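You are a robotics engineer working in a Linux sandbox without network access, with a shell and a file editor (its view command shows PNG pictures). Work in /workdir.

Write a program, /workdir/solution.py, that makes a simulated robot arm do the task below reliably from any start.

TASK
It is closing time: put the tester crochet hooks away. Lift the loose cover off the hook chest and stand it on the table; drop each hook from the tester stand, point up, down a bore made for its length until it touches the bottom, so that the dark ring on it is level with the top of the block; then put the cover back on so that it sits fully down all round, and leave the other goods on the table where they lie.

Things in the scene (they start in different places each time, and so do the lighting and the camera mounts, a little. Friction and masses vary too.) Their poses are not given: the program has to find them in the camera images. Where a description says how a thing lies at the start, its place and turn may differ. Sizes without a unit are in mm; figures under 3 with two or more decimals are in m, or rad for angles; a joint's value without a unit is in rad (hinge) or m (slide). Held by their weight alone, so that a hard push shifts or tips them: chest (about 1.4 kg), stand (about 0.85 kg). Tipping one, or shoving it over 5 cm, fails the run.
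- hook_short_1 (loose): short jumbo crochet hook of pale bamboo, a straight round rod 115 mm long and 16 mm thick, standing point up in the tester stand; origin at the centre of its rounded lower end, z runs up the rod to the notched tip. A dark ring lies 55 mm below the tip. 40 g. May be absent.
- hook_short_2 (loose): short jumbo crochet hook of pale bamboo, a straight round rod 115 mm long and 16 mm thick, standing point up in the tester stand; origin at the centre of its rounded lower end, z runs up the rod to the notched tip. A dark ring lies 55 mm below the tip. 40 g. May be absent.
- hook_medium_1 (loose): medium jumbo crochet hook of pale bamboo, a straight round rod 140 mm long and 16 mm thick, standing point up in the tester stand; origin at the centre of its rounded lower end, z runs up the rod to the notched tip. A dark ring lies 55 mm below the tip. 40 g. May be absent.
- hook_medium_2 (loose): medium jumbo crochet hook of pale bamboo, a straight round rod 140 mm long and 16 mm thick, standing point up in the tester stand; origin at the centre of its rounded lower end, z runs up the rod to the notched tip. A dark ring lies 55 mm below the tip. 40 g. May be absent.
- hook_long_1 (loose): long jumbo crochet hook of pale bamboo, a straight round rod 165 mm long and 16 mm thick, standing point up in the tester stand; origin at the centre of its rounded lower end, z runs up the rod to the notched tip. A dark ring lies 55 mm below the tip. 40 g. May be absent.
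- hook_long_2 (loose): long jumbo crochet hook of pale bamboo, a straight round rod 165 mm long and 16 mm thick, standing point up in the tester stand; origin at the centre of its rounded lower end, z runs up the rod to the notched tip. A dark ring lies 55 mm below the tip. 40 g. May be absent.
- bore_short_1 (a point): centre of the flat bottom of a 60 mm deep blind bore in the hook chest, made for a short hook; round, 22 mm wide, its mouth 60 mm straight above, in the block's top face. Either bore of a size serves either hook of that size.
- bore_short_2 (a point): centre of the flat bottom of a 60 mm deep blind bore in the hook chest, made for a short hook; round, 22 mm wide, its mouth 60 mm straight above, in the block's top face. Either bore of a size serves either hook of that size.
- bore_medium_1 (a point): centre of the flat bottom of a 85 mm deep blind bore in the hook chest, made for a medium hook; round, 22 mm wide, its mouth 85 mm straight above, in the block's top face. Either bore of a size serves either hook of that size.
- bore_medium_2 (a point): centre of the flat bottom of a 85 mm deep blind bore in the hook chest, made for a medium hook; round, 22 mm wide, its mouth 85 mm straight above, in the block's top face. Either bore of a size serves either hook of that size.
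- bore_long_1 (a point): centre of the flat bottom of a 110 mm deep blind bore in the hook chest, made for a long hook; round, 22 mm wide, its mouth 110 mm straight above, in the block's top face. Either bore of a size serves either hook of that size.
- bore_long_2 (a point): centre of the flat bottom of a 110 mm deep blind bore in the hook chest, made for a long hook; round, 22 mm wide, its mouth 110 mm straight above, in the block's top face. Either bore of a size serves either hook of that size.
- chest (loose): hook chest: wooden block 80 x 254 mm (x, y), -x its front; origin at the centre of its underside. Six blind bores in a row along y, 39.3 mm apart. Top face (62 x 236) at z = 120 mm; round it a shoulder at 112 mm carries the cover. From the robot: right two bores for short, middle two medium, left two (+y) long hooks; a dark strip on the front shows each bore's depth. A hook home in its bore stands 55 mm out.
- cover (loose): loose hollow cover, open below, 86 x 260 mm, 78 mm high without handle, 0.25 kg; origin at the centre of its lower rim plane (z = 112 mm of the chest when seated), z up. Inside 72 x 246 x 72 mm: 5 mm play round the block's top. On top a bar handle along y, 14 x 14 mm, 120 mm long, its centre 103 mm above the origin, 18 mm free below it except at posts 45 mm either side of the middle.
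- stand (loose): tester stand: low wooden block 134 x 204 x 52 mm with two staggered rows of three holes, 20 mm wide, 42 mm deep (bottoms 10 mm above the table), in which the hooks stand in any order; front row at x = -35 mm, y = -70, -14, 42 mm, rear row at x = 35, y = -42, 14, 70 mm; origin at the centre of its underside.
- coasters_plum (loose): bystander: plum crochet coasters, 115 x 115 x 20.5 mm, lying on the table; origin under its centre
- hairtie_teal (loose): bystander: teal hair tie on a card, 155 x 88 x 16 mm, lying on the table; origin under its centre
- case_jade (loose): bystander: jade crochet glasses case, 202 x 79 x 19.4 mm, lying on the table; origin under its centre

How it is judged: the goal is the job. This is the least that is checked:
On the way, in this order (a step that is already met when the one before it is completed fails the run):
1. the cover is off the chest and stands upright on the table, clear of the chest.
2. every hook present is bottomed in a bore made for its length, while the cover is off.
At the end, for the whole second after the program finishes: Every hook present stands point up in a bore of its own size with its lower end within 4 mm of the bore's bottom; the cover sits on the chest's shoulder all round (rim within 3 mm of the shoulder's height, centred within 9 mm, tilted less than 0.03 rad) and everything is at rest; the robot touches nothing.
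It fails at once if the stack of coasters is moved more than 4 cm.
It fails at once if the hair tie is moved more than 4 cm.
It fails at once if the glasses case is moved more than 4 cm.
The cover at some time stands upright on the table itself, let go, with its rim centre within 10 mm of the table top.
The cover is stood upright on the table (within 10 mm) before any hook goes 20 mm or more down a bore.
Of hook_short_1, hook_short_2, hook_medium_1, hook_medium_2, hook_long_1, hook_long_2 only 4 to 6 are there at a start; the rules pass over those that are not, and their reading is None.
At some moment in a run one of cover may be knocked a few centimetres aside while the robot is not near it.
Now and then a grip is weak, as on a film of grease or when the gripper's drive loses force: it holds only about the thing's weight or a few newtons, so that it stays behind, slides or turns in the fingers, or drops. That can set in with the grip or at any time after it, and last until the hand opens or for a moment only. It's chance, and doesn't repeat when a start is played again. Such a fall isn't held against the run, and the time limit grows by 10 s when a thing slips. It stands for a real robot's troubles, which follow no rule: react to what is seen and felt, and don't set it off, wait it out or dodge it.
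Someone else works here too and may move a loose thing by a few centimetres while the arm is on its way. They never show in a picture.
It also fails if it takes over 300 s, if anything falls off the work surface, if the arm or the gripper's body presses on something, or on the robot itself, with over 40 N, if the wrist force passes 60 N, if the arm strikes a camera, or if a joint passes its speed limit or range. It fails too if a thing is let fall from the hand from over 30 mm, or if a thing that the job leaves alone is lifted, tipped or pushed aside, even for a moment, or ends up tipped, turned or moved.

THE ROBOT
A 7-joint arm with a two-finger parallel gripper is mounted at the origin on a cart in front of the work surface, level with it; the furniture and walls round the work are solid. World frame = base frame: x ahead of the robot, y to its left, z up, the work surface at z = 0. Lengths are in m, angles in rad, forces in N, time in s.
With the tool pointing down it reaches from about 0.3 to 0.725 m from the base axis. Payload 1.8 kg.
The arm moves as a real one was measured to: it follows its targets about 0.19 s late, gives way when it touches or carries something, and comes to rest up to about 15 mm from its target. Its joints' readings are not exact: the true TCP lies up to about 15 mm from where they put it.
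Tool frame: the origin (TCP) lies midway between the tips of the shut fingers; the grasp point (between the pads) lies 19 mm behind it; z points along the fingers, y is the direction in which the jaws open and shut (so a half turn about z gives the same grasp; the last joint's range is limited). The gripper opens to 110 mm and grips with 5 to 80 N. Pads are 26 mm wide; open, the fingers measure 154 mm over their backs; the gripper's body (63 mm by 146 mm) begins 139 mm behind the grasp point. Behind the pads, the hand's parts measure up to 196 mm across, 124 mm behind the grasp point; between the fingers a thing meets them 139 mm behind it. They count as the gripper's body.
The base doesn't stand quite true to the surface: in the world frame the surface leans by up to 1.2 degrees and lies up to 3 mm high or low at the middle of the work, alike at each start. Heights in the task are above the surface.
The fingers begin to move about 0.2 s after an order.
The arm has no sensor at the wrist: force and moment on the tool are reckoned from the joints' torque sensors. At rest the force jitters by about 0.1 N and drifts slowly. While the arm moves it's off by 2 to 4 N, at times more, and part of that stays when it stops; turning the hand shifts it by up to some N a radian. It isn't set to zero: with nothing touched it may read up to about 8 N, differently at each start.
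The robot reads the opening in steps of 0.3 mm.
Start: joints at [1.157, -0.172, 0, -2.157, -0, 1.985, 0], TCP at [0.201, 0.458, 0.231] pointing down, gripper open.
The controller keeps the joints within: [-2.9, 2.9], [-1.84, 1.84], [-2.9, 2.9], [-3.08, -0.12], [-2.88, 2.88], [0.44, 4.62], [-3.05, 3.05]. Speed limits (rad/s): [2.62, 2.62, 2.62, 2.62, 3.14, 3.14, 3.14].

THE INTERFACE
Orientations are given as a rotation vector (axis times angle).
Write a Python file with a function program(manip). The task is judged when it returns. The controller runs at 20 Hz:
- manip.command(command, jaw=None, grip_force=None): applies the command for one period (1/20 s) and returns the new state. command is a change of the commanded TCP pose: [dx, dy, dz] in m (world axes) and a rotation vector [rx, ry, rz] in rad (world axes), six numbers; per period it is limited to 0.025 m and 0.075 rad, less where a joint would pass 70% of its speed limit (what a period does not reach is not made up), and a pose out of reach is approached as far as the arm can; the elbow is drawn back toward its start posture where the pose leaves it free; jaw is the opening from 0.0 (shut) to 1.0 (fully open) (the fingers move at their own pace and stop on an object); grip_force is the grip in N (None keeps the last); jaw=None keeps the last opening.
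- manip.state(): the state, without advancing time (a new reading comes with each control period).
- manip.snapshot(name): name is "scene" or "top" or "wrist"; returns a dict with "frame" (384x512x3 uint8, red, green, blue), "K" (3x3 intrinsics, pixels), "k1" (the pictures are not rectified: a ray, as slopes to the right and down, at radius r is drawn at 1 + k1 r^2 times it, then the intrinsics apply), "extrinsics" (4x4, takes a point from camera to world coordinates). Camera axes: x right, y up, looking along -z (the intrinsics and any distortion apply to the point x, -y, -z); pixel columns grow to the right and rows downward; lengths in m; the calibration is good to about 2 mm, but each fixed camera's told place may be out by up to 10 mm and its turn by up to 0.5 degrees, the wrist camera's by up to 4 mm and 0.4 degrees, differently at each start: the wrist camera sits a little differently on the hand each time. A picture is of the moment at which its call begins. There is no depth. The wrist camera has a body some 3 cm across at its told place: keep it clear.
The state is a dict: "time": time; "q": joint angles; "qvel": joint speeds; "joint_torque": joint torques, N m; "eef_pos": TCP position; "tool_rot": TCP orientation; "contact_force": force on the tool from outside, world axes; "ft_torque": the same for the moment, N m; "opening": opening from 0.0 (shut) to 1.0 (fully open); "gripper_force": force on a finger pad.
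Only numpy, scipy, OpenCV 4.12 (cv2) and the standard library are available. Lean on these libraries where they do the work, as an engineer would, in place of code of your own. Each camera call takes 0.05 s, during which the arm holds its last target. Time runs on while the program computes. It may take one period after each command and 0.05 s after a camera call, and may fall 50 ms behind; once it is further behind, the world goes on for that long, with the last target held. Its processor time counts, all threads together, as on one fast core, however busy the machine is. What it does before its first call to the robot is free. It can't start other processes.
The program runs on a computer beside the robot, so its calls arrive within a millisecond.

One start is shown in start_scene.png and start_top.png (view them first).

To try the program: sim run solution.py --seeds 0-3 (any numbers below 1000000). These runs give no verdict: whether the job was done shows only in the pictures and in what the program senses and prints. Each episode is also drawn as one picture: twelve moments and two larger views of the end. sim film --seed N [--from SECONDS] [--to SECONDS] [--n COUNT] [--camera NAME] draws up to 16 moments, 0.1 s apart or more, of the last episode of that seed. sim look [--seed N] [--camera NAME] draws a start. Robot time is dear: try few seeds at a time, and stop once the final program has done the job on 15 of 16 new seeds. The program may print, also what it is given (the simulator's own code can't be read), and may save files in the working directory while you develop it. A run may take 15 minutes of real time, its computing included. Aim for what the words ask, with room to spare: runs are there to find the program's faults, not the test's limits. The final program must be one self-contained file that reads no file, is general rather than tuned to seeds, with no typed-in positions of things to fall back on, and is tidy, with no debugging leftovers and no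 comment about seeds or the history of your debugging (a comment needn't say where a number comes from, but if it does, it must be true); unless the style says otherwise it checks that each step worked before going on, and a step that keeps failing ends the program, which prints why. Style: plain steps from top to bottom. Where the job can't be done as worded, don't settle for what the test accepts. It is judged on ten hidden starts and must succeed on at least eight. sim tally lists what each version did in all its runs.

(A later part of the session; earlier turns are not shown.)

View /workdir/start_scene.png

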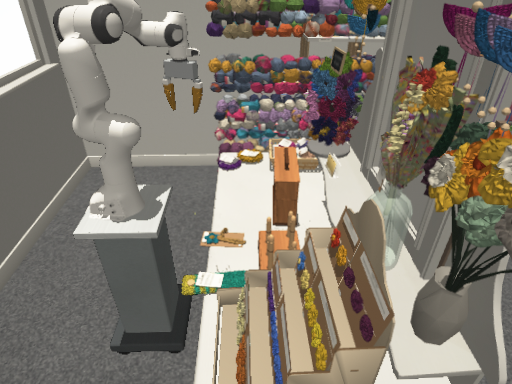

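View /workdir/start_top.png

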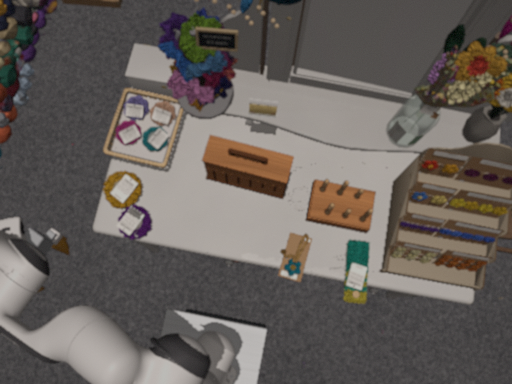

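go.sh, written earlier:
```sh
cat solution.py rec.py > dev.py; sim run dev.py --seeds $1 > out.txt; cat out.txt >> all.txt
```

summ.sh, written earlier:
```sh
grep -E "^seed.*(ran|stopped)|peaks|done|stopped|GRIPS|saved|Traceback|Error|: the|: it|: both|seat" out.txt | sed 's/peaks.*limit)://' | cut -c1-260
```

```bash
cd /workdir && cat -n solution.py | sed -n 1,480p
```

```bash
cd /workdir && cat -n solution.py | sed -n '481,$p'; cat rec.py go.sh summ.sh ed.py
```

```text
     1	"""Put the tester crochet hooks away in the hook chest.
     2	
     3	Things are found by fitting their outlines to log colour ratios, which shadows do not change.
     4	The top camera gives the rough layout; all fine work is done with the wrist camera.
     5	A body's pose is (x, y, z, yaw, lean about x, lean about y); the hand's is (position, matrix).
     6	"""
     7	import cv2
     8	import numpy as np
     9	from scipy.optimize import least_squares, minimize
    10	from scipy.spatial.transform import Rotation
    11	
    12	cv2.setNumThreads(1)
    13	
    14	# Outlines, as boxes (half x, half y, z from, z to); the last box carries the top face.
    15	CHEST = [(0.0446, 0.1316, 0.0, 0.010), (0.040, 0.127, 0.0, 0.112), (0.031, 0.118, 0.112, 0.120)]
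    16	SHUT_CHEST = CHEST[:2] + [(0.043, 0.130, 0.112, 0.190)]
    17	COVER = [(0.043, 0.130, 0.0, 0.078)]
    18	STAND = [(0.0675, 0.1022, 0.0, 0.006), (0.065, 0.101, 0.0, 0.044), (0.062, 0.097, 0.044, 0.052)]
    19	SHOULDER, BLOCK_TOP, HOOK_TOPS = 0.112, 0.120, 0.175
    20	# Centres of the bottoms of the chest's bores (short, medium, long) and of the stand's holes.
    21	BORES = np.array([(0, (i - 2.5) * 0.0393, 0.060 - 0.025 * (i // 2)) for i in range(6)])
    22	HOLES = np.array([(x, y + shift, 0.010) for x, shift in ((-0.035, 0), (0.035, 0.028)) for y in (-0.070, -0.014, 0.042)])
    23	LENGTHS = (0.115, 0.140, 0.165)
    24	RADIUS, RING = 0.008, 0.055
    25	GAMMA = 1.6  # makes glare add up about linearly
    26	
    27	# The hand: one finger's hull (tool frame, inner face at y = 0), and where it takes hold.
    28	JAW_SPAN, OPEN, AJAR = 0.110, 1.0, 0.32
    29	FINGER = np.array([(x, y, z) for x in (-0.013, 0.013) for y, z in
    30	                   [(0, 0), (0.004, 0), (0.022, -0.04), (0.04, -0.085), (0.044, -0.122), (0.045, -0.15), (0, -0.15)]])
    31	PADS = np.array([0, 0, -0.019])
    32	HOOK_BITE = 0.042  # fingertips below a hook's tip
    33	HANDLE_BITE = 0.088  # fingertips above the cover's rim
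    34	
    35	# The arm: links as (a, d, sine of twist), and a model of how it follows its targets.
    36	PERIOD = 0.05
    37	LINKS = [(0, 0.333, 0), (0, 0, -1), (0, 0.316, 1), (0.0825, 0, 1), (-0.0825, 0.384, -1), (0, 0, 1), (0.088, 0, 1)]
    38	FLANGE = 0.2413  # behind the TCP
    39	JOINT_STIFFNESS, FLANGE_STIFFNESS = np.diag([40, 30, 50, 25, 35, 25, 10]), np.diag([400] * 3 + [14] * 3)
    40	JOINT_DAMPING, FLANGE_DAMPING = np.diag([4, 6, 5, 5, 3, 2, 1]), np.diag([37] * 3 + [1.7] * 3)
    41	FRICTION = np.array([0.4, 0.9, 0.4, 0.6, 0.6, 0.65, 0.24])
    42	
    43	# How far a fit may stray from what was known, per pose component.
    44	UNKNOWN = np.array([0.03, 0.03, 0.01, 0.2, 0.03, 0.03])
    45	SLID = np.array([0.03, 0.03, 0.001, 0.2, 0.001, 0.001])
    46	STILL = np.array([0.002, 0.002, 0.0005, 0.01, 0.0005, 0.0005])
    47	TRIES = 4
    48	
    49	
    50	class Stuck(Exception):
    51	    """A step keeps failing."""
    52	
    53	
    54	class Missed(Exception):
    55	    """This try did not work, or the thing slipped; it is worth looking again."""
    56	
    57	
    58	# ---------------------------------------------------------------- geometry
    59	
    60	def rotation(vector):
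    61	    return cv2.Rodrigues(np.asarray(vector, float))[0]
    62	
    63	
    64	def turn(yaw):
    65	    return rotation([0, 0, yaw])
    66	
    67	
    68	def unit(vector):
    69	    return vector / np.linalg.norm(vector)
    70	
    71	
    72	def attitude(pose):
    73	    return rotation([pose[4], pose[5], 0]) @ turn(pose[3])
    74	
    75	
    76	def as_pose(position, matrix):
    77	    lean = Rotation.align_vectors(matrix[:, 2], [0, 0, 1])[0]
    78	    level = lean.as_matrix().T @ matrix
    79	    return np.r_[position, np.arctan2(level[1, 0], level[0, 0]), lean.as_rotvec()[:2]]
    80	
    81	
    82	def place(pose, points):
    83	    """Points of a body, in the world."""
    84	    return np.asarray(points) @ attitude(pose).T + pose[:3]
    85	
    86	
    87	def local(pose, points):
    88	    """Points of the world, in a body's frame."""
    89	    return (points - pose[:3]) @ attitude(pose)
    90	
    91	
    92	def raised(pose, height):
    93	    return np.r_[place(pose, [0, 0, height]), pose[3:]]
    94	
    95	
    96	def over(pose, point):
    97	    """Hand pose at a point of a body: pointing down, jaws along its x, camera on its +y side."""
    98	    return place(pose, point), attitude(pose) @ [[0, 1, 0], [1, 0, 0], [0, 0, -1]]
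    99	
   100	
   101	def difference(a, b):
   102	    """Shift and rotation vector that take hand pose b to hand pose a."""
   103	    return np.r_[a[0] - b[0], Rotation.from_matrix(a[1] @ b[1].T).as_rotvec()]
   104	
   105	
   106	def shifted(hand, change):
   107	    return hand[0] + change[:3], rotation(change[3:]) @ hand[1]
   108	
   109	
   110	def corners(box):
   111	    return np.array([(x * box[0], y * box[1], z) for x in (-1, 1) for y in (-1, 1) for z in box[2:]])
   112	
   113	
   114	# ---------------------------------------------------------------- pictures
   115	
   116	def sample(image, pixels):
   117	    pixels = pixels.astype(np.float32)
   118	    return cv2.remap(image, pixels[..., 0], pixels[..., 1], cv2.INTER_LINEAR)
   119	
   120	
   121	def fill_hull(image, pixels, value):
   122	    cv2.fillConvexPoly(image, cv2.convexHull(pixels.round().astype(np.int32)), value)
   123	
   124	
   125	class View:
   126	    """One picture, with its geometry and its shadow-free colour maps."""
   127	
   128	    def __init__(self, shot):
   129	        self.K, self.k1 = np.asarray(shot["K"]), shot["k1"]
   130	        self.R, self.eye = shot["extrinsics"][:3, :3], shot["extrinsics"][:3, 3]
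   131	        self.rgb = shot["frame"].astype(np.float32)
   132	        log = np.log(cv2.GaussianBlur(self.rgb, (0, 0), 0.8) + 1)
   133	        red_blue, red_green = log[..., 0] - log[..., 2], log[..., 0] - log[..., 1]
   134	        white = (log[::4, ::4, 1] > np.log(130)) & (abs(red_blue[::4, ::4]) < 0.15)
   135	        if white.any():
   136	            red_blue -= np.median(red_blue[::4, ::4][white])
   137	            red_green -= np.median(red_green[::4, ::4][white])
   138	        self.red_blue, self.red_green = red_blue, red_green
   139	        self.tint = red_blue + 2 * red_green
   140	        brown = (red_green > 0.3 * red_blue) & (red_green < 0.8 * red_blue)
   141	        self.wood = (brown & (self.tint > 0.55)).astype(np.float32)
   142	        self.clear = np.ones_like(self.wood)
   143	
   144	    def project(self, points):
   145	        seen = (points - self.eye) @ self.R
   146	        slope = seen[..., :2] / seen[..., 2:] * [-1, 1]
   147	        r2 = np.minimum((slope ** 2).sum(-1, keepdims=True), 2.0)
   148	        return slope * (1 + self.k1 * r2) * self.K.diagonal()[:2] + self.K[:2, 2]
   149	
   150	    def hide(self, boxes, pose):
   151	        """Leave a body that is in the way out of account."""
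   152	        for box in boxes:
   153	            fill_hull(self.clear, self.project(place(pose, corners(box) * [1.06, 1.02, 1])), 0)
   154	
   155	    def plan(self, image, x, y, z):
   156	        """An image of this view, resampled onto a level grid."""
   157	        return sample(image, self.project(np.dstack([x, y, np.full_like(x, z)])))
   158	
   159	
   160	class WristView(View):
   161	    """A wrist picture with the camera's pose corrected and the hand masked out."""
   162	
   163	    def __init__(self, shot, state, hand, mount):
   164	        super().__init__(shot)
   165	        self.tcp, self.tool = hand
   166	        self.gap = state["opening"] * JAW_SPAN
   167	        skew = self.tool @ rotation(state["tool_rot"]).T
   168	        self.R, self.eye = skew @ self.R, self.tcp + skew @ (self.eye - self.tcp) + self.tool @ mount
   169	        fingers = [self.project(self.from_tool((FINGER + [0, self.gap / 2, 0]) * [1, side, 1])) for side in (-1, 1)]
   170	        for hidden in fingers if self.gap > 0.025 else [np.vstack(fingers)]:
   171	            fill_hull(self.clear, hidden, 0)
   172	        self.clear[340:] = 0
   173	        self.clear = cv2.erode(self.clear, np.ones((3, 3)))
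   174	
   175	    def from_tool(self, points):
   176	        return np.asarray(points) @ self.tool.T + self.tcp
   177	
   178	
   179	def find_mount(view):
   180	    """Shift of the wrist camera (tool frame) that puts the fingertips where the picture shows them."""
   181	    amber = (view.red_blue > 0.33) & (view.red_blue - view.red_green > 0.22)
   182	    labels = cv2.connectedComponents(amber.astype(np.uint8))[1]
   183	    tips, seen = [], []
   184	    for side in (-1, 1):
   185	        y = side * (view.gap / 2 + 0.0008)
   186	        u, v = view.project(view.from_tool([0.01, y + side * 0.012, -0.06])).astype(int)
   187	        pixels = np.argwhere(labels[:275] == labels[v, u])[:, ::-1]
   188	        for x, outward in ((0.0126, (-0.7 * side, -1)), (-0.0126, (-side, 0.25))):
   189	            tips.append([x, y, 0])
   190	            seen.append(pixels[np.argsort(pixels @ outward)[-2:]].mean(0))
   191	    fit = least_squares(lambda d: np.r_[(view.project(view.from_tool(tips - d)) - seen).ravel(), d / 0.003], np.zeros(3))
   192	    if abs(fit.fun[:8]).max() > 4:
   193	        raise Stuck("the fingertips cannot be made out in the wrist picture")
   194	    return fit.x
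   195	
   196	
   197	# ---------------------------------------------------------------- finding chest, cover and stand
   198	
   199	def outline(view, boxes, pose):
   200	    """Points on a body's silhouette (body frame) and the outward normals there (picture)."""
   201	    points, normals, hulls = [], [], []
   202	    for box in boxes:
   203	        vertices = corners(box)
   204	        pixels = view.project(place(pose, vertices))
   205	        order = cv2.convexHull(pixels.astype(np.float32), returnPoints=False).ravel()
   206	        hulls.append(pixels[order].astype(np.float32))
   207	        for i, j in zip(order, np.roll(order, -1)):
   208	            along = pixels[j] - pixels[i]
   209	            count = int(min(np.linalg.norm(along), 400) / 5)
   210	            points += list(np.linspace(vertices[i], vertices[j], count + 2)[1:-1])
   211	            normals += [unit(np.array([along[1], -along[0]]))] * count
   212	    points, normals = np.array(points), np.array(normals)
   213	    outside = view.project(place(pose, points)) + 0.7 * normals
   214	    keep = [all(cv2.pointPolygonTest(hull, pixel, False) < 0 for hull in hulls) for pixel in outside.tolist()]
   215	    return points[keep], normals[keep]
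   216	
   217	
   218	def find_edges(view, boxes, pose, reach):
   219	    """Edges of wood near a body's silhouette: (body points, normals, pixels), and how many points are in sight."""
   220	    points, normals = outline(view, boxes, pose)
   221	    pixels = view.project(place(pose, points))
   222	    steps = np.arange(-reach - 2, reach + 3)
   223	    lines = pixels[:, None] + steps[:, None] * normals[:, None]
   224	    wood, clear = sample(view.wood, lines) > 0.5, sample(view.clear, lines) > 0.99
   225	    edge = wood[:, :-3] & wood[:, 1:-2] & ~wood[:, 2:-1] & ~wood[:, 3:] & clear[:, :-3] & clear[:, 3:]
   226	    middles = steps[1:-2] + 0.5
   227	    rough = middles[np.where(edge, abs(middles), np.inf).argmin(1)]
   228	    # The exact place is where the colour is half way between those on either side.
   229	    across = rough[:, None] + np.arange(-3, 3.1, 0.5)
   230	    colours = sample(view.rgb, pixels[:, None] + across[..., None] * normals[:, None])
   231	    contrast = colours[:, 0] - colours[:, -1]
   232	    share = np.einsum("ijk,ik->ij", colours - colours[:, -1:], contrast) / ((contrast ** 2).sum(1)[:, None] + 1)
   233	    distance = rough - 3.25 + 0.5 * np.clip(2 * share - 0.5, 0, 1).sum(1)
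   234	    found = edge.any(1)
   235	    edges = points[found], normals[found], (pixels + distance[:, None] * normals)[found]
   236	    # Where other wood lies against the body no edge can show, so such points count for less.
   237	    in_sight = clear[:, reach - 1] & clear[:, reach + 5]
   238	    return edges, in_sight.sum() - 0.6 * (in_sight & wood.all(1)).sum()
   239	
   240	
   241	def misfit(view, edges, pose):
   242	    points, normals, pixels = edges
   243	    return ((view.project(place(pose, points)) - pixels) * normals).sum(1)
   244	
   245	
   246	def softened(error, scale):
   247	    return error / (1 + (error / scale) ** 2) ** 0.4
   248	
   249	
   250	def fit_outline(view, boxes, prior, spread):
   251	    """Pose that lays a body's silhouette on the picture, and the share of it that matches."""
   252	    pose = prior
   253	    for reach in (10, 5, 3):
   254	        edges, in_sight = find_edges(view, boxes, pose, reach)
   255	        if len(edges[0]) < 12:
   256	            return prior, 0.0
   257	        pose = least_squares(lambda p: np.r_[softened(misfit(view, edges, p), reach / 4), (p - prior) / spread],
   258	                             pose, x_scale=spread, method="lm", max_nfev=60).x
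   259	    return pose, (abs(misfit(view, edges, pose)) < 1.2).sum() / max(in_sight, 25)
   260	
   261	
   262	def search_outline(view, boxes, guess, reach, swing):
   263	    """Rough pose of a body within `reach` and `swing` of a guess, by matching its silhouette."""
   264	    cell, z = 0.004, guess[2] + boxes[-1][3]
   265	    half, extra = 48, int(reach / cell)
   266	    axis = np.arange(-half - extra, half + extra + 1) * cell
   267	    plan = view.plan((2 * view.wood - 1) * view.clear, *np.meshgrid(guess[0] + axis, guess[1] + axis), z)
   268	    found = []
   269	    for yaw in guess[3] + np.arange(-swing, swing + 0.01, 0.05):
   270	        shape = np.zeros((2 * half + 1,) * 2, np.uint8)
   271	        for box in boxes:
   272	            rays = place(np.r_[guess[:3], yaw, guess[4:]], corners(box)) - view.eye
   273	            fill_hull(shape, (view.eye + rays * (z - view.eye[2]) / rays[:, 2:] - guess[:3])[:, :2] / cell + half, 1)
   274	        template = 2 * shape.astype(np.float32) - cv2.dilate(shape, np.ones((9, 9)))
   275	        _, score, _, at = cv2.minMaxLoc(cv2.matchTemplate(plan, template, cv2.TM_CCORR))
   276	        found.append((score, np.r_[guess[:2] + (np.array(at) - extra) * cell, guess[2], yaw, guess[4:]]))
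   277	    return max(found, key=lambda f: f[0])[1]
   278	
   279	
   280	def best_fit(view, boxes, guess, spread=SLID, reach=0.064):
   281	    """Pose and match of a body that is where it was, or has been moved some way."""
   282	    near = fit_outline(view, boxes, guess, spread)
   283	    far = fit_outline(view, boxes, search_outline(view, boxes, guess, reach, 0.4), spread)
   284	    return far if far[1] > near[1] + 0.02 else near
   285	
   286	
   287	class Body:
   288	    """A wooden thing whose pose is kept up to date from wrist pictures."""
   289	
   290	    def __init__(self, name, boxes, pose, holes=None):
   291	        self.name, self.boxes, self.pose, self.holes = name, boxes, pose, holes
   292	
   293	    @property
   294	    def top(self):
   295	        return self.boxes[-1][3]
   296	
   297	    def find(self, arm, spread=SLID, behind=None):
   298	        """Look for it afresh, perhaps past another (boxes, pose); returns the picture."""
   299	        for _ in range(TRIES):
   300	            view = arm.look()
   301	            if behind:
   302	                view.hide(*behind)
   303	            pose, match = best_fit(view, self.boxes, self.pose, spread)
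   304	            dbg(self.name, pose, round(match, 2))
   305	            if match > 0.5:
   306	                self.pose = pose
   307	                return view
   308	            arm.move(shifted(arm.goal, np.array([-0.01, 0, 0.02, 0, 0, 0])), within=0.003)
   309	        raise Stuck(f"the {self.name} cannot be found")
   310	
   311	    def refine(self, view):
   312	        """Touch up its pose from a close picture."""
   313	        pose, match = fit_outline(view, self.boxes, self.pose, STILL)
   314	        dbg(self.name, 'refine', pose - self.pose, round(match, 2))
   315	        if match < 0.5:
   316	            raise Missed(f"the {self.name} is not where it was")
   317	        self.pose = pose
   318	
   319	
   320	def rough_layout(view):
   321	    """Poses of the shut chest and of the stand: the two large wooden things in the top picture."""
   322	    cell = 0.004
   323	    x, y = np.meshgrid(np.arange(0.3, 0.8, cell), np.arange(-0.6, 0.6, cell))
   324	    wood = view.plan(view.wood * (view.tint > 0.9), x, y, 0.1) > 0.5
   325	    wood = cv2.morphologyEx(wood.astype(np.uint8), cv2.MORPH_CLOSE, np.ones((3, 3)))
   326	    cores = cv2.distanceTransform(wood, cv2.DIST_L2, 5) > 0.032 / cell
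   327	    count, _, stats, centres = cv2.connectedComponentsWithStats(cores.astype(np.uint8))
   328	    if count < 3:
   329	        raise Stuck("the top picture does not show both the chest and the stand")
   330	    blobs = [np.r_[[x[0, 0], y[0, 0]] + centres[i] * cell, 0, 0, 0, 0]
   331	             for i in 1 + np.argsort(-stats[1:, cv2.CC_STAT_AREA])[:2]]
   332	    chests, stands = [[fit_outline(view, boxes, search_outline(view, boxes, blob, 0.06, 0.8), SLID) for blob in blobs]
   333	                      for boxes in (SHUT_CHEST, STAND)]
   334	    first = int(chests[1][1] + stands[0][1] > chests[0][1] + stands[1][1])
   335	    return chests[first][0], stands[1 - first][0]
   336	
   337	
   338	def free_spot(top, seen_from_top, chest, stand):
   339	    """A pose for the cover on bare table: clear of everything, back from the edge and within easy reach."""
   340	    cell = 0.004
   341	    x, y = np.meshgrid(np.arange(0.26, 0.82, cell), np.arange(-0.46, 0.44, cell))
   342	    # The chest, seen by both cameras, shows how far the top camera is out (unless it has been moved).
   343	    out = (seen_from_top[0] - chest.pose)[:2]
   344	    out *= np.hypot(*out) < 0.028
   345	    coloured = ((abs(top.red_blue) > 0.2) | (abs(top.red_green) > 0.14)).astype(np.float32)
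   346	    grey = top.plan(top.rgb[..., 1] * (1 - coloured), x + out[0], y + out[1], 0)
   347	    _, labels, stats, _ = cv2.connectedComponentsWithStats((grey > 0.7 * np.percentile(grey, 90)).astype(np.uint8))
   348	    off_table = np.ones(x.shape, np.uint8)
   349	    fill_hull(off_table, np.argwhere((labels > 0) & (stats[labels, cv2.CC_STAT_AREA] > 500))[:, ::-1], 0)
   350	    # Chest and stand count with their footprints, not with what they hide.
   351	    for boxes, pose in zip((SHUT_CHEST, STAND), seen_from_top):
   352	        fill_hull(coloured, top.project(place(pose, np.vstack([corners(b) for b in boxes]) * [1.25, 1.08, 1.05])), 0)
   353	    goods = ((top.plan(coloured, x + out[0], y + out[1], 0.01) > 0.6) & (off_table == 0)).astype(np.uint8)
   354	    goods = cv2.morphologyEx(goods, cv2.MORPH_OPEN, np.ones((2, 2)))
   355	    chest_area = np.zeros_like(goods)
   356	    for body, area in ((chest, chest_area), (stand, goods)):
   357	        fill_hull(area, (place(body.pose, corners(body.boxes[0]))[:, :2] - [x[0, 0], y[0, 0]]) / cell, 1)
   358	    to_edge, to_goods, to_chest = [cv2.distanceTransform(1 - area, cv2.DIST_L2, 5) * cell + 1e-4
   359	                                   for area in (off_table, goods, chest_area)]
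   360	    spots = []
   361	    for yaw in chest.pose[3] + np.arange(-0.3, 0.31, 0.05):
   362	        footprint = np.zeros((75, 75), np.uint8)
   363	        fill_hull(footprint, (corners(COVER[0]) @ turn(yaw).T)[:, :2] / cell + 37, 1)
   364	        crowding = (0.02 / cv2.erode(to_chest, footprint)) ** 2 + (0.035 / cv2.erode(to_goods, footprint)) ** 2
   365	        risk = crowding + (0.06 / to_edge) ** 4 + (np.maximum(np.hypot(x, y) - 0.55, 0) / 0.06) ** 2
   366	        cost = risk + 2 * np.hypot(x - chest.pose[0], y - chest.pose[1]) + abs(yaw - chest.pose[3])
   367	        at = np.unravel_index(cost.argmin(), cost.shape)
   368	        spots.append((cost[at], x[at], y[at], yaw))
   369	    cost, *spot = min(spots)
   370	    dbg('spot', np.array(min(spots)), out)
   371	    if cost > 12:
   372	        raise Stuck("there is no room on the table for the cover")
   373	    return on_table(chest.pose, *spot)
   374	
   375	
   376	def on_table(standing, x, y, yaw):
   377	    """A pose in the plane on which another body stands."""
   378	    return np.array([x, y, standing[2] - local(standing, np.array([x, y, standing[2]]))[2], yaw, *standing[4:]])
   379	
   380	
   381	# ---------------------------------------------------------------- finding hooks
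   382	
   383	def bamboo(view, body):
   384	    """Per pixel: 1 for a hook's colour (paler than the body's wood), -1 for any other, 0 if hidden.
   385	
   386	    On wood, green and blue are a fixed share of red, plus the glare that the bright table
   387	    spreads round it; both are fitted on the body itself.
   388	    """
   389	    light = cv2.pow(view.rgb / 255, GAMMA)
   390	    smooth = cv2.GaussianBlur(light, (0, 0), 0.8) + 1e-4
   391	    red, rest = smooth[..., 0], (smooth[..., 1] + smooth[..., 2]) / 2
   392	    bright = cv2.resize(np.maximum(light[..., 1] - 0.2, 0), None, fx=0.25, fy=0.25, interpolation=cv2.INTER_AREA)
   393	    glare = [cv2.resize(cv2.GaussianBlur(bright, (0, 0), sigma), None, fx=4, fy=4) for sigma in (5, 11)]
   394	    rows, columns = np.indices(red.shape, np.float32)
   395	    terms = np.dstack([red, *glare, np.ones_like(red), rows / 100 - 1.9, columns / 100 - 2.5])
   396	    on_body = np.zeros_like(red)
   397	    fill_hull(on_body, view.project(place(body.pose, corners(body.boxes[1]))), 1)
   398	    on_body = cv2.erode(on_body * view.wood * view.clear, np.ones((5, 5))) > 0
   399	    levels = 255 / GAMMA * rest[on_body][::3] ** (1 / GAMMA - 1)
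   400	    known, values = terms[on_body][::3] * levels[:, None], rest[on_body][::3] * levels
   401	    prior, weight = np.array([0.39, 0, 0, 0, 0, 0]), np.diag([300, 30, 30, 300, 300, 300])
   402	    keep = np.ones(len(values), bool)
   403	    for _ in range(6):
   404	        fit = np.linalg.lstsq(np.r_[known[keep], weight], np.r_[values[keep], weight @ prior], rcond=None)[0]
   405	        excess = values - known @ fit
   406	        keep = excess < max(np.percentile(np.r_[excess, 0], 60), 1.5)
   407	    veil = terms[..., 1:] @ fit[1:] / (1 - fit[0])
   408	    pallor = (np.maximum(rest - veil, 0) / np.maximum(red - veil, 1e-3)) ** (1 / GAMMA) - fit[0] ** (1 / GAMMA)
   409	    return np.clip(np.minimum((pallor - 0.055) / 0.025, (0.24 - pallor) / 0.05), -1, 1) * view.clear
   410	
   411	
   412	def patch(view, colour, points, margin):
   413	    """The pixels round some points of the world, and their values."""
   414	    pixels = view.project(points)
   415	    low, high = np.clip([pixels.min(0) - margin, pixels.max(0) + margin], 0, [511, 383]).astype(int)
   416	    pixels = np.mgrid[low[0]:high[0] + 1, low[1]:high[1] + 1].reshape(2, -1).T
   417	    return pixels, colour[pixels[:, 1], pixels[:, 0]]
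   418	
   419	
   420	def covered(view, pixels, ends):
   421	    """How far each pixel is covered by a rod, given the centres of its two round ends."""
   422	    a, b = view.project(ends)
   423	    near, far = view.K[0, 0] * RADIUS / ((view.eye - ends) @ view.R[:, 2])
   424	    share = np.clip((pixels - a) @ (b - a) / ((b - a) @ (b - a) + 1e-6), 0, 1)
   425	    gap = np.hypot(*(pixels - a - share[:, None] * (b - a)).T)
   426	    return np.clip(0.5 + (near + share * (far - near) - gap) / 2, 0, 1)
   427	
   428	
   429	def best_slopes(cost, start):
   430	    simplex = start + np.array([[-0.03, -0.03], [0.04, 0], [0, 0.04]])
   431	    return minimize(cost, start, method="Nelder-Mead", options=dict(initial_simplex=simplex, xatol=0.003, fatol=2))
   432	
   433	
   434	def standing(body, pose, hole, length, lean):
   435	    """Ends of the visible part of a hook in a hole; `lean` is its slope along x and y."""
   436	    floor = body.holes[hole]
   437	    heights = np.array([body.top + 0.003 - floor[2], length - 0.010])
   438	    return place(pose, floor + np.outer(heights - RADIUS, np.r_[lean, 1]) + [0, 0, RADIUS])
   439	
   440	
   441	def fit_standing(body, sights, hole, lengths, hooks):
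   442	    """Best (evidence, length, lean) for one hole; sights are (view, bamboo map, body pose)."""
   443	    patches = []
   444	    for view, colour, pose in sights:
   445	        pixels, value = patch(view, colour, standing(body, pose, hole, max(lengths), (0, 0)), 26)
   446	        for other in hooks.keys() - {hole}:
   447	            value = value * (1 - covered(view, pixels, standing(body, pose, other, *hooks[other])))
   448	        patches.append((view, pose, pixels, value))
   449	    fits = []
   450	    for length in lengths:
   451	        fit = best_slopes(lambda lean: lean @ lean / 0.015 ** 2 - sum(
   452	            covered(view, pixels, standing(body, pose, hole, length, lean)) @ value
   453	            for view, pose, pixels, value in patches), np.zeros(2))
   454	        fits.append((-fit.fun / len(sights), length, fit.x))
   455	    dbg('hole', hole, [round(f[0]) for f in fits], max(fits, key=lambda f: f[0])[2])
   456	    return max(fits, key=lambda f: f[0])
   457	
   458	
   459	class Held:
   460	    """A hook between the pads, in the tool frame: its direction, and how far its ring lies beyond them."""
   461	
   462	    def __init__(self, length):
   463	        self.length, self.slopes, self.ring = length, np.zeros(2), RING - HOOK_BITE - PADS[2]
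   464	        self.pinch = PADS.copy()
   465	
   466	    @property
   467	    def axis(self):
   468	        return unit(np.r_[self.slopes, 1])
   469	
   470	    @property
   471	    def foot(self):
   472	        return self.pinch + self.axis * (self.ring + self.length - RING)
   473	
   474	    def find_ring(self, view):
   475	        """Measure where the ring is; returns how far it has slid, or None if it is not to be seen."""
   476	        front = unit(np.cross([0, 1, 0], self.axis))
   477	        angles = np.linspace(-0.8, 0.8, 9)
   478	        arc = RADIUS * (np.outer(np.cos(angles), front) + np.outer(np.sin(angles), np.cross(self.axis, front)))
   479	        along = np.arange(0, 0.08, 0.0005)
   480	        pixels = view.project(view.from_tool(self.pinch + along[:, None, None] * self.axis + arc))
```

```text
   481	        light = np.log(sample(view.rgb, pixels).sum(2) + 1).mean(1)
   482	        dip = np.minimum(light[:-24], light[24:]) - light[12:-12]
   483	        dbg('ring', np.array([along[12 + dip.argmax()] - self.ring, dip.max()]))
   484	        if dip.max() < 0.12:
   485	            return None
   486	        before, self.ring = self.ring, along[12 + dip.argmax()]
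   487	        return self.ring - before
   488	
   489	    def centre(self, view):
   490	        """Measure its place across the pads, while its height is still known."""
   491	        slid = self.find_ring(view)
   492	        if slid is None or abs(slid) > 0.016:
   493	            raise Missed("the hook's ring is not where it should be")
   494	        sight = view.tool.T @ (view.from_tool(self.pinch + [RADIUS, 0, self.ring]) - view.eye)
   495	        self.pinch[0] -= slid * sight[0] / sight[2]
   496	        self.ring -= slid
   497	
   498	    def find_foot(self, view, colour):
   499	        """Measure its direction from the part below the ring."""
   500	        def ends(slopes):
   501	            return view.from_tool(self.pinch + np.outer([self.ring, self.ring + self.length - RING - RADIUS], unit(np.r_[slopes, 1])))
   502	
   503	        def cost(slopes):
   504	            return -covered(view, pixels, ends(slopes)) @ value
   505	
   506	        pixels, value = patch(view, colour, ends(self.slopes), 30)
   507	        fit = best_slopes(cost, min((self.slopes + (step, 0) for step in (-0.1, 0, 0.1)), key=cost))
   508	        share = -fit.fun / (covered(view, pixels, ends(fit.x)) @ abs(value) + 20)
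   509	        dbg('foot', fit.x, round(share, 2))
   510	        if share < 0.25:
   511	            raise Missed("the hook's lower end cannot be made out")
   512	        self.slopes = fit.x
   513	
   514	    def hand_for(self, pose, point):
   515	        """Hand pose that holds the hook upright with its lower end at a point of a body."""
   516	        position, tool = over(pose, point)
   517	        tool = tool @ Rotation.align_vectors([0, 0, 1], self.axis)[0].as_matrix()
   518	        return position - tool @ self.foot, tool
   519	
   520	
   521	# ---------------------------------------------------------------- the arm
   522	
   523	def jacobian(q, point):
   524	    frame, columns = np.eye(4), []
   525	    for (a, d, sa), angle in zip(LINKS, q):
   526	        ca, c, s = 1 - abs(sa), np.cos(angle), np.sin(angle)
   527	        frame = frame @ [[c, -s, 0, a], [s * ca, c * ca, -sa, -d * sa], [s * sa, c * sa, ca, d * ca], [0, 0, 0, 1]]
   528	        columns.append(np.r_[frame[:3, 3], frame[:3, 2]])
   529	    origins, axes = np.hsplit(np.array(columns), 2)
   530	    return np.c_[np.cross(axes, point - origins), axes].T
   531	
   532	
   533	def within_reach(hand):
   534	    """The pose, drawn toward the base as far as it takes to keep the elbow bent."""
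   535	    position, tool = hand
   536	    wrist = position - (FLANGE + 0.107) * tool[:, 2] - [0, 0, LINKS[0][1]]
   537	    excess = np.hypot(*wrist[:2]) - 0.088 - np.sqrt(0.703 ** 2 - wrist[2] ** 2)
   538	    return position - max(excess, 0) * unit(wrist * [1, 1, 0]), tool
   539	
   540	
   541	class Arm:
   542	    """Moves the hand to within a millimetre or two of its goal, in spite of joint friction and sag."""
   543	
   544	    def __init__(self, manip):
   545	        self.manip, self.state = manip, manip.state()
   546	        self.mount, self.skew = np.zeros(3), np.zeros(3)
   547	        self.jaw, self.grip, self.laden = 1.0, 25.0, False
   548	        self.side, self.trim = np.zeros(7), np.zeros(7)
   549	        self.felt = [(self.state["contact_force"], self.trim)] * 30
   550	        self.sent = self.hand
   551	        self.goals = [self.hand] * 6
   552	
   553	    @property
   554	    def hand(self):
   555	        """The hand's pose, with the twist that the joint readings hide put back."""
   556	        position = self.state["eef_pos"]
   557	        return position, rotation(turn(np.arctan2(position[1], position[0])) @ self.skew) @ rotation(self.state["tool_rot"])
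   558	
   559	    @property
   560	    def goal(self):
   561	        return self.goals[-1]
   562	
   563	    @property
   564	    def gap(self):
   565	        return self.state["opening"] * JAW_SPAN
   566	
   567	    @property
   568	    def firm(self):
   569	        return self.state["gripper_force"] > 0.7 * self.grip
   570	
   571	    def step(self, goal):
   572	        """One period: command the goal plus the lead that takes the joints through their friction."""
   573	        J = jacobian(self.state["q"], self.state["eef_pos"])
   574	        inverse = J.T @ np.linalg.inv(J @ J.T + 1e-4 * np.eye(6))
   575	        speed_error = difference(self.goals[1], self.goals[0]) / PERIOD - J @ self.state["qvel"]
   576	        error = inverse @ (difference(self.goals[1], self.hand) + 0.07 * speed_error)
   577	        travel = inverse @ difference(goal, self.goal)
   578	        self.side = np.clip(self.side + travel / 0.002 + 28 * error, -1, 1)
   579	        calm = 1 / (1 + (abs(travel).max() / 0.012) ** 2)
   580	        self.trim = np.clip(self.trim + 0.1 * calm * np.clip(error, -0.007, 0.007), -0.03, 0.03)
   581	        flange = jacobian(self.state["q"], self.hand[0] - FLANGE * self.hand[1][:, 2])
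   582	        stiffness = JOINT_STIFFNESS + flange.T @ FLANGE_STIFFNESS @ flange
   583	        damping = JOINT_DAMPING + flange.T @ FLANGE_DAMPING @ flange
   584	        drag = FRICTION * self.side + (damping - 0.12 * stiffness) @ travel / PERIOD
   585	        lead = np.linalg.solve(stiffness, drag) + self.trim + 0.6 * np.clip(error, -0.02, 0.02)
   586	        as_read = goal[0], rotation(self.state["tool_rot"]) @ self.hand[1].T @ goal[1]
   587	        change = difference(shifted(as_read, J @ lead), self.sent)
   588	        change /= max(1, np.linalg.norm(change[:3]) / 0.024, np.linalg.norm(change[3:]) / 0.07)
   589	        self.state = self.manip.command(change, self.jaw, self.grip)
   590	        self.sent, self.goals = shifted(self.sent, change), self.goals[1:] + [goal]
   591	        if self.laden and self.gap < 0.007:
   592	            self.laden = False
   593	            raise Missed("it slipped out of the fingers")
   594	        self.felt = self.felt[1:] + [(self.state["contact_force"], self.trim)]
   595	        forces = np.array([force for force, _ in self.felt])
   596	        if np.linalg.norm(forces[-3:] - np.median(forces[:10], axis=0), axis=1).min() > 12:
   597	            self.give_way()
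   598	            self.felt = self.felt[-1:] * 30
   599	            raise Missed("the hand ran into something")
   600	
   601	    def give_way(self):
   602	        """Stop pressing: take the present pose as the goal and forget the lead built up in contact."""
   603	        self.goals, self.trim = [self.hand] * 6, self.felt[-6][1]
   604	
   605	    def wait(self, seconds):
   606	        for _ in range(round(seconds / PERIOD)):
   607	            self.step(self.goal)
   608	
   609	    def move(self, target, speed=0.33, within=None):
   610	        start = self.goal
   611	        change = difference(target, start)
   612	        length, angle = np.linalg.norm(change[:3]), np.linalg.norm(change[3:])
   613	        seconds = max(1.5 * length / speed, 1.5 * angle / 0.9, np.sqrt(5 * length), 0.2)
   614	        for share in np.linspace(0, 1, int(seconds / PERIOD) + 2)[1:]:
   615	            self.step(within_reach(shifted(start, share ** 2 * (3 - 2 * share) * change)))
   616	        if within:
   617	            self.settle(within)
   618	
   619	    def settle(self, within):
   620	        self.wait(0.25)
   621	        for _ in range(25):
   622	            error = difference(self.goal, self.hand)
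   623	            resting = abs(self.state["qvel"][[1, 3, 4, 5]]).max() < 0.02
   624	            if resting and max(np.linalg.norm(error[:3]), 0.2 * np.linalg.norm(error[3:])) < within:
   625	                break
   626	            self.step(self.goal)
   627	
   628	    def rise_to(self, z, speed=0.25):
   629	        if z > self.goal[0][2]:
   630	            self.move((np.r_[self.goal[0][:2], z], self.goal[1]), speed)
   631	
   632	    def lower(self, down, distance, speed, limit=3.5):
   633	        """Go along `down`, yielding sideways, until something pushes back; True if it did."""
   634	        forces = [self.state["contact_force"]] * 8
   635	        resting = forces[0]
   636	        for count in range(int(distance / speed / PERIOD) + 6):
   637	            if count == 8:
   638	                resting = np.median(forces[-6:], axis=0)
   639	            push = np.mean(forces[-3:], axis=0) - resting
   640	            aside = push - (push @ down) * down
   641	            aside *= max(0, 1 - 2.5 / (np.linalg.norm(aside) + 1e-9)) * 0.003 * PERIOD
   642	            advance = np.clip(distance - count * speed * PERIOD, 0, speed * PERIOD)
   643	            self.step((self.goal[0] + advance * down + aside, self.goal[1]))
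   644	            forces.append(self.state["contact_force"])
   645	            if -(np.mean(forces[-2:], axis=0) - resting) @ down > limit:
   646	                dbg('touch', forces[-1] - resting, difference(self.goals[1], self.hand)[:3])
   647	                self.give_way()
   648	                self.wait(0.15)
   649	                return True
   650	        return False
   651	
   652	    def close(self, force):
   653	        self.jaw, self.grip = 0.0, force
   654	        self.wait(0.6)
   655	        if not 0.009 < self.gap < 0.020:
   656	            raise Missed("the fingers did not close on it")
   657	        self.laden = True
   658	
   659	    def let_go(self):
   660	        self.jaw, self.laden = AJAR, False
   661	        self.wait(0.55)
   662	
   663	    def look(self):
   664	        self.state = self.manip.state()
   665	        return WristView(self.manip.snapshot("wrist"), self.state, self.hand, self.mount)
   666	
   667	
   668	# ---------------------------------------------------------------- the steps
   669	
   670	def fit_twist(views, guess):
   671	    """The hand's hidden twist and the shut chest's pose that explain several pictures at once."""
   672	    edges = [find_edges(view, SHUT_CHEST, pose, 3)[0] for view, pose in zip(views, guess)]
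   673	
   674	    def errors(x):
   675	        untwist = rotation(-x[6:])
   676	        return np.concatenate([(((view.project((place(x[:6], points) - view.tcp) @ untwist.T + view.tcp)) - pixels) * normals).sum(1)
   677	                               for view, (points, normals, pixels) in zip(views, edges)])
   678	
   679	    x = np.r_[guess[-1], 0, 0, 0]
   680	    for scale in (5, 0.75):
   681	        x = least_squares(lambda x: np.r_[softened(errors(x), scale), x[4:6] / 0.004, x[6:] / 0.02], x, x_scale="jac").x
   682	    return x[6:], x[:6], np.percentile(abs(errors(x)), 80)
   683	
   684	
   685	def true_up_hand(arm, chest):
   686	    """Find the twist of the hand that its joints do not report, from how the chest seems to move."""
   687	    for _ in range(TRIES):
   688	        views, poses = [], []
   689	        for point in ([0, 0.02, 0.37], [-0.05, -0.06, 0.29], [0, -0.02, 0.245]):
   690	            arm.move(over(chest.pose, point), within=0.003)
   691	            views.append(chest.find(arm, UNKNOWN))
   692	            poses.append(chest.pose)
   693	        twist, chest.pose, error = fit_twist(views, poses)
   694	        dbg('twist', twist, chest.pose, error)
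   695	        if error < 1.2:
   696	            arm.skew = turn(-np.arctan2(chest.pose[1], chest.pose[0])) @ twist
   697	            arm.goals = [shifted(goal, np.r_[0, 0, 0, twist]) for goal in arm.goals]
   698	            return
   699	    raise Stuck("the pictures of the chest do not agree with each other")
   700	
   701	
   702	def carried(arm, grasp):
   703	    """Pose of the cover, given its (position, matrix) in the tool frame."""
   704	    return as_pose(arm.hand[0] + arm.hand[1] @ grasp[0], arm.hand[1] @ grasp[1])
   705	
   706	
   707	def hand_for_cover(grasp, pose):
   708	    tool = attitude(pose) @ grasp[1].T
   709	    return pose[:3] - tool @ grasp[0], tool
   710	
   711	
   712	def measure_cover_grasp(arm, grasp):
   713	    """The cover's pose in the hand as a picture shows it now, or None if it is not there."""
   714	    view = arm.look()
   715	    pose, match = fit_outline(view, COVER, carried(arm, grasp), np.array([0.003, 0.003, 0.005, 0.02, 0.03, 0.01]))
   716	    dbg('grasp', pose - carried(arm, grasp), round(match, 2), round(arm.gap, 4))
   717	    return (view.tool.T @ (pose[:3] - view.tcp), view.tool.T @ attitude(pose)) if match > 0.5 else None
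   718	
   719	
   720	def lift_cover(arm, cover, behind, height):
   721	    """Take the cover by its handle and lift its rim to a height; returns its pose in the hand."""
   722	    arm.jaw = OPEN
   723	    arm.move(over(cover.pose, [0, -0.04, max(0.26 - cover.pose[2], 0.14)]), within=0.003)
   724	    cover.find(arm, behind=behind)
   725	    arm.jaw = AJAR
   726	    arm.move(over(cover.pose, [0, 0, HANDLE_BITE + 0.04]), 0.25)
   727	    arm.move(over(cover.pose, [0, 0, HANDLE_BITE]), 0.12, within=0.002)
   728	    view = arm.look()
   729	    if behind:
   730	        view.hide(*behind)
   731	    cover.refine(view)
   732	    arm.move(over(cover.pose, [0, 0, HANDLE_BITE]), within=0.0015)
   733	    tcp, tool = arm.hand
   734	    planned = tool.T @ (cover.pose[:3] - tcp) * [1, 0, 1], tool.T @ attitude(cover.pose)
   735	    arm.close(45)
   736	    arm.move(hand_for_cover(planned, raised(cover.pose, 0.012)), 0.08, within=0.004)
   737	    grasp = measure_cover_grasp(arm, planned)
   738	    if grasp is None or np.linalg.norm(grasp[0] - planned[0]) > 0.005 or not arm.firm:
   739	        arm.lower(tool[:, 2], 0.012, 0.03)
   740	        raise Missed("the grip on the cover is weak")
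   741	    arm.move(hand_for_cover(grasp, np.r_[cover.pose[:2], height, cover.pose[3], 0, 0]), 0.2)
   742	    return grasp
   743	
   744	
   745	def set_cover_down(arm, grasp, pose):
   746	    """Lower the carried cover to a pose until it rests, and let go."""
   747	    arm.move(hand_for_cover(grasp, raised(pose, 0.02)), 0.18, within=0.002)
   748	    grasp = measure_cover_grasp(arm, grasp) or grasp
   749	    arm.move(hand_for_cover(grasp, raised(pose, 0.016)), within=0.0015)
   750	    arm.lower(-attitude(pose)[:, 2], 0.028, 0.02, limit=4.5)
   751	    dbg('cover down', local(pose, carried(arm, grasp)[:3]))
   752	
   753	
   754	def see_where_cover_is(arm, cover, chest):
   755	    """Let go, back off, and find the cover: on the table near the hand, or on the chest."""
   756	    arm.let_go()
   757	    tcp, tool = arm.hand
   758	    heading = np.arctan2(tool[1, 1], tool[0, 1])
   759	    arm.rise_to(max(tcp[2] + 0.04, 0.25))
   760	    arm.jaw = OPEN
   761	    spread = np.array([0.03, 0.03, 0.005, 0.2, 0.02, 0.02])
   762	    on_chest = raised(chest.pose, SHOULDER)
   763	    guesses = [on_chest, on_table(chest.pose, *tcp[:2], heading), cover.pose]
   764	    if np.hypot(*(tcp - on_chest[:3])[:2]) > 0.06:
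   765	        guesses = guesses[1:] + [on_chest]
   766	    for guess in guesses:
   767	        arm.move(over(np.r_[guess[:2], 0, guess[3], 0, 0], [0, -0.03, 0.26]), within=0.003)
   768	        view = arm.look()
   769	        if guess[2] < SHOULDER / 2:
   770	            view.hide(CHEST, chest.pose)
   771	        pose, match = best_fit(view, COVER, guess, spread)
   772	        dbg('cover at', pose, round(match, 2), local(chest.pose, pose[:3]))
   773	        if match > 0.6 and abs(pose[2] - guess[2]) < 0.025:
   774	            cover.pose = pose
   775	            return
   776	    raise Stuck("the cover has fallen and is not standing upright")
   777	
   778	
   779	def stand_cover_on_table(arm, cover, chest, spot):
   780	    height = chest.pose[2] + BLOCK_TOP + 0.02
   781	    for _ in range(TRIES + 1):
   782	        try:
   783	            grasp = lift_cover(arm, cover, None, height)
   784	            arm.move(hand_for_cover(grasp, np.r_[spot[:2], height, spot[3:]]))
   785	            set_cover_down(arm, grasp, spot)
   786	        except Missed as reason:
   787	            print("taking the cover off:", reason)
   788	        see_where_cover_is(arm, cover, chest)
   789	        offset = local(chest.pose, cover.pose[:3])
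   790	        if abs(offset[2]) < 0.012 and (abs(offset[0]) > 0.1 or abs(offset[1]) > 0.28):
   791	            return
   792	    raise Stuck("the cover could not be stood on the table")
   793	
   794	
   795	def survey(arm, body):
   796	    """{hole: (length, lean)} for the hooks that stand in a body, seen from two sides."""
   797	    arm.rise_to(body.top + 0.15)
   798	    arm.jaw = OPEN
   799	    sights = []
   800	    for point in ([0.03, -0.03, 0.27], [-0.09, -0.07, 0.28]) if body.holes is BORES else ([0, 0.03, 0.23], [-0.09, -0.05, 0.25]):
   801	        arm.move(over(body.pose, point), within=0.003)
   802	        view = body.find(arm, SLID * [1, 1, 4, 1, 1, 1])
   803	        sights.append((view, bamboo(view, body), body.pose))
   804	    hooks = {}
   805	    for hole in list(range(6)) * 2:
   806	        showing = [length for length in LENGTHS if body.holes[hole, 2] + length > body.top + 0.02]
   807	        evidence, length, lean = fit_standing(body, sights, hole, showing, hooks)
   808	        hooks.pop(hole, None)
   809	        if evidence > 40:
   810	            hooks[hole] = length, lean
   811	    dbg('survey', {h: l[0] for h, l in hooks.items()})
   812	    return hooks
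   813	
   814	
   815	def take_hook(arm, body, hooks, hole):
   816	    """Draw a hook out of its hole and lift it clear of the others; returns how it is held."""
   817	    length, floor = hooks[hole][0], body.holes[hole]
   818	    tips = max([HOOK_TOPS] + [body.holes[other, 2] + hooks[other][0] for other in hooks])
   819	
   820	    def grasp_point(view):
   821	        evidence, _, lean = fit_standing(body, [(view, bamboo(view, body), body.pose)], hole, [length], hooks)
   822	        if evidence < 20:
   823	            raise Missed("the hook is not where it was")
   824	        return floor + np.r_[lean * (length - HOOK_BITE + 0.011), length - HOOK_BITE]
   825	
   826	    arm.rise_to(body.pose[2] + tips + 0.025)
   827	    arm.jaw = OPEN
   828	    arm.move(over(body.pose, [*floor[:2], tips + 0.03]), within=0.003)
   829	    point = grasp_point(body.find(arm))
   830	    arm.jaw = AJAR
   831	    arm.move(over(body.pose, [*point[:2], tips + 0.02]))
   832	    arm.move(over(body.pose, point), 0.15, within=0.002)
   833	    view = arm.look()
   834	    body.refine(view)
   835	    point = grasp_point(view)
   836	    arm.move(over(body.pose, point), within=0.001)
   837	    held = Held(length)
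   838	    arm.close(25)
   839	    held.centre(arm.look())
   840	    arm.move(over(body.pose, point + [0, 0, 0.022]), 0.08, within=0.005)
   841	    slid = held.find_ring(arm.look())
   842	    if slid is None or abs(slid) > 0.006 or not arm.firm:
   843	        arm.lower(arm.hand[1][:, 2], 0.02, 0.04)
   844	        raise Missed("the grip on the hook is weak")
   845	    arm.move(over(body.pose, point + [0, 0, body.top - floor[2] + 0.012]), 0.12)
   846	    arm.move(held.hand_for(body.pose, [*floor[:2], tips + 0.02]), 0.3)
   847	    return held
   848	
   849	
   850	def line_up(arm, chest, held, bore):
   851	    """Bring the hook's lower end to just above a bore, by what the wrist camera sees of both."""
   852	    def above(z):
   853	        return held.hand_for(chest.pose, [*BORES[bore, :2], z])
   854	
   855	    arm.move(held.hand_for(chest.pose, [0, -0.118, HOOK_TOPS + 0.02]), within=0.004)
   856	    held.find_ring(chest.find(arm))
   857	    arm.move(above(HOOK_TOPS + 0.02))
   858	    arm.move(above(BLOCK_TOP + 0.016), 0.15, within=0.0015)
   859	    for _ in range(TRIES):
   860	        view = arm.look()
   861	        chest.refine(view)
   862	        held.find_ring(view)
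   863	        held.find_foot(view, bamboo(view, chest))
   864	        miss = (local(chest.pose, view.from_tool(held.foot)) - BORES[bore])[:2]
   865	        tilt = (attitude(chest.pose).T @ view.tool @ held.axis)[:2]
   866	        dbg('miss', miss, tilt)
   867	        if np.hypot(*miss) < 0.0015 and np.hypot(*tilt) < 0.015:
   868	            return
   869	        arm.move(above(BLOCK_TOP + 0.012), within=0.001)
   870	    if np.hypot(*miss) > 0.003:
   871	        raise Missed("the hook cannot be lined up with its bore")
   872	
   873	
   874	def sink_hook(arm, chest, held, bore):
   875	    """Lower the lined-up hook until it touches the bottom of the bore."""
   876	    def to_go():
   877	        return local(chest.pose, arm.hand[0] + arm.hand[1] @ held.foot)[2] - BORES[bore, 2]
   878	
   879	    down = -attitude(chest.pose)[:, 2]
   880	    if arm.lower(down, to_go() - (BLOCK_TOP - BORES[bore, 2]) + 0.02, 0.03, limit=4):
   881	        raise Missed("the hook caught on the bore's mouth")
   882	    if (held.find_ring(arm.look()) or 0) < -0.008:
   883	        raise Missed("the hook was pushed up between the fingers")
   884	    arm.lower(down, to_go() - 0.012, 0.06, limit=6)
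   885	    for limit in (3.5, 7):
   886	        touched = arm.lower(down, to_go() + 0.008, 0.02, limit)
   887	        dbg('sunk', touched, round(to_go(), 4))
   888	        if to_go() < 0.010:
   889	            return
   890	    raise Missed("the hook jammed in the bore")
   891	
   892	
   893	def put_hook_away(arm, chest, held, bore):
   894	    """Stand the held hook in a bore, let go, and see that it is there."""
   895	    for _ in range(TRIES):
   896	        try:
   897	            line_up(arm, chest, held, bore)
   898	            sink_hook(arm, chest, held, bore)
   899	            break
   900	        except Missed as reason:
   901	            if not arm.laden:
   902	                raise
   903	            print("putting a hook in:", reason)
   904	            arm.rise_to(held.hand_for(chest.pose, [0, 0, HOOK_TOPS + 0.02])[0][2], 0.1)
   905	    else:
   906	        raise Stuck("a hook will not go down its bore")
   907	    arm.let_go()
   908	    arm.move(over(chest.pose, [*BORES[bore, :2], HOOK_TOPS + 0.04]), 0.2, within=0.004)
   909	    view = arm.look()
   910	    chest.refine(view)
   911	    if fit_standing(chest, [(view, bamboo(view, chest), chest.pose)], bore, [held.length], {})[0] < 40:
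   912	        raise Missed("the hook is not to be seen in its bore")
   913	
   914	
   915	def put_hooks_away(arm, stand, chest):
   916	    waiting, placed = survey(arm, stand), {}
   917	    count = len(waiting)
   918	    for _ in range(count + 2 * TRIES):
   919	        astray = [bore for bore in placed if placed[bore][0] != LENGTHS[bore // 2]]
   920	        if not astray and not waiting:
   921	            if len(placed) < count:
   922	                raise Stuck("hook lost")
   923	            return count
   924	        body, hooks = (chest, placed) if astray else (stand, waiting)
   925	        hole = max(astray or waiting, key=lambda h: (hooks[h][0], body.holes[h, 1]))
   926	        length = hooks[hole][0]
   927	        free = [bore for bore in range(6) if LENGTHS[bore // 2] == length and bore not in placed]
   928	        try:
   929	            if not free:
   930	                raise Missed("both bores of that length seem taken")
   931	            held = take_hook(arm, body, hooks, hole)
   932	            put_hook_away(arm, chest, held, free[-1])
   933	            del hooks[hole]
   934	            placed[free[-1]] = length, np.zeros(2)
   935	        except Missed as reason:
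   936	            print("moving a hook:", reason)
   937	            arm.let_go()
   938	            arm.rise_to(0.26)
   939	            waiting = survey(arm, stand)
   940	            if body is chest or not free or len(waiting) + len(placed) != count:
   941	                placed = survey(arm, chest)
   942	            count = max(count, len(waiting) + len(placed))
   943	    raise Stuck("the hooks keep slipping or being missed")
   944	
   945	
   946	def put_cover_back(arm, cover, chest):
   947	    clear = HOOK_TOPS + 0.018
   948	    for _ in range(TRIES + 1):
   949	        try:
   950	            behind = (CHEST, chest.pose) if cover.pose[2] < SHOULDER / 2 else None
   951	            grasp = lift_cover(arm, cover, behind, chest.pose[2] + clear)
   952	            beside = np.copysign(0.14, local(chest.pose, arm.hand[0])[0] - 0.03)
   953	            arm.move(hand_for_cover(grasp, np.r_[place(chest.pose, [beside, -0.04, clear]), chest.pose[3:]]), within=0.003)
   954	            chest.find(arm, behind=(COVER, carried(arm, grasp)))
   955	            arm.move(hand_for_cover(grasp, raised(chest.pose, clear)), 0.25, within=0.004)
   956	            set_cover_down(arm, grasp, raised(chest.pose, SHOULDER))
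   957	        except Missed as reason:
   958	            print("putting the cover on:", reason)
   959	        see_where_cover_is(arm, cover, chest)
   960	        offset = local(chest.pose, cover.pose[:3]) - [0, 0, SHOULDER]
   961	        dbg('seat', offset, cover.pose[3:] - chest.pose[3:])
   962	        if abs(offset[:2]).max() < 0.007 and abs(offset[2]) < 0.003:
   963	            return
   964	    raise Stuck("the cover will not sit down on the chest")
   965	
   966	
   967	def close_up(manip):
   968	    arm = Arm(manip)
   969	    arm.mount = find_mount(arm.look())
   970	    top = View(manip.snapshot("top"))
   971	    layout = rough_layout(top)
   972	    chest, stand = Body("chest", SHUT_CHEST, layout[0], BORES), Body("stand", STAND, layout[1], HOLES)
   973	    arm.rise_to(0.3)
   974	    true_up_hand(arm, chest)
   975	    chest.boxes = CHEST
   976	    stand.pose = on_table(chest.pose, *stand.pose[[0, 1, 3]])
   977	    cover = Body("cover", COVER, raised(chest.pose, SHOULDER))
   978	
   979	    stand_cover_on_table(arm, cover, chest, free_spot(top, layout, chest, stand))
   980	    count = put_hooks_away(arm, stand, chest)
   981	    put_cover_back(arm, cover, chest)
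   982	    arm.wait(0.5)
   983	    print(f"done: {count} hooks are in the chest and its cover is on")
   984	
   985	
   986	def program(manip):
   987	    try:
   988	        close_up(manip)
   989	    except (Stuck, Missed) as reason:
   990	        print("stopped:", reason)

import pickle as _pk, time as _tm, traceback as _tb
_prog = program
class _Rec:
    def __init__(s, m): s.m, s.log, s.shots = m, [], []
    def state(s): return s.m.state()
    def command(s, c, jaw=None, grip_force=None):
        r = s.m.command(c, jaw, grip_force); a = _ARM[0]
        s.log.append(dict(r, goal=a.goals[-4], trim=a.trim.copy(), skew=a.skew, hand=a.hand, jaw=jaw, c=np.array(c))); return r
    def snapshot(s, n):
        import sys
        st = s.m.state(); r = s.m.snapshot(n); f = sys._getframe(2)
        st = dict(st, hand=_ARM[0].hand); s.shots.append((n, r, st, f.f_code.co_name + '<' + f.f_back.f_code.co_name)); return r
_ARM = []
_init = Arm.__init__
def _i(self, m): _ARM[:] = [self]; _init(self, m)
Arm.__init__ = _i
def dbg(*a):
    with np.printoptions(precision=4, suppress=True, linewidth=200): print('%.1f' % _ARM[0].state['time'], *a)
def program(manip):
    r = _Rec(manip)
    try: _prog(r)
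    except Exception: print(_tb.format_exc())
    w=[(round(a['time'],2),round(a['gripper_force'],1)) for a,b in zip(r.log[1:],r.log) if a['jaw']==0 and b['jaw']==0 and abs(a['gripper_force']-b['gripper_force'])>3 and b['opening']<.14 and abs(a['opening']-b['opening'])<.02]
    print('GRIPS',w)
    name = 'd/run_%d.pkl' % (_tm.time() * 1000 % 1e9); print('saved', name)
    _pk.dump((r.log, r.shots, _ARM[0].mount), open(name, 'wb'))
cat solution.py rec.py > dev.py; sim run dev.py --seeds $1 > out.txt; cat out.txt >> all.txt
grep -E "^seed.*(ran|stopped)|peaks|done|stopped|GRIPS|saved|Traceback|Error|: the|: it|: both|seat" out.txt | sed 's/peaks.*limit)://' | cut -c1-260
s=open('solution.py').read()
def rep(a,b,n=1):
    global s
    assert s.count(a)==n,(a,s.count(a))
    s=s.replace(a,b)
def between(a,b,new):
    global s
    i=s.index(a);j=s.index(b,i) if b else len(s);s=s[:i]+new+s[j:]
def done(): open('solution.py','w').write(s)
```

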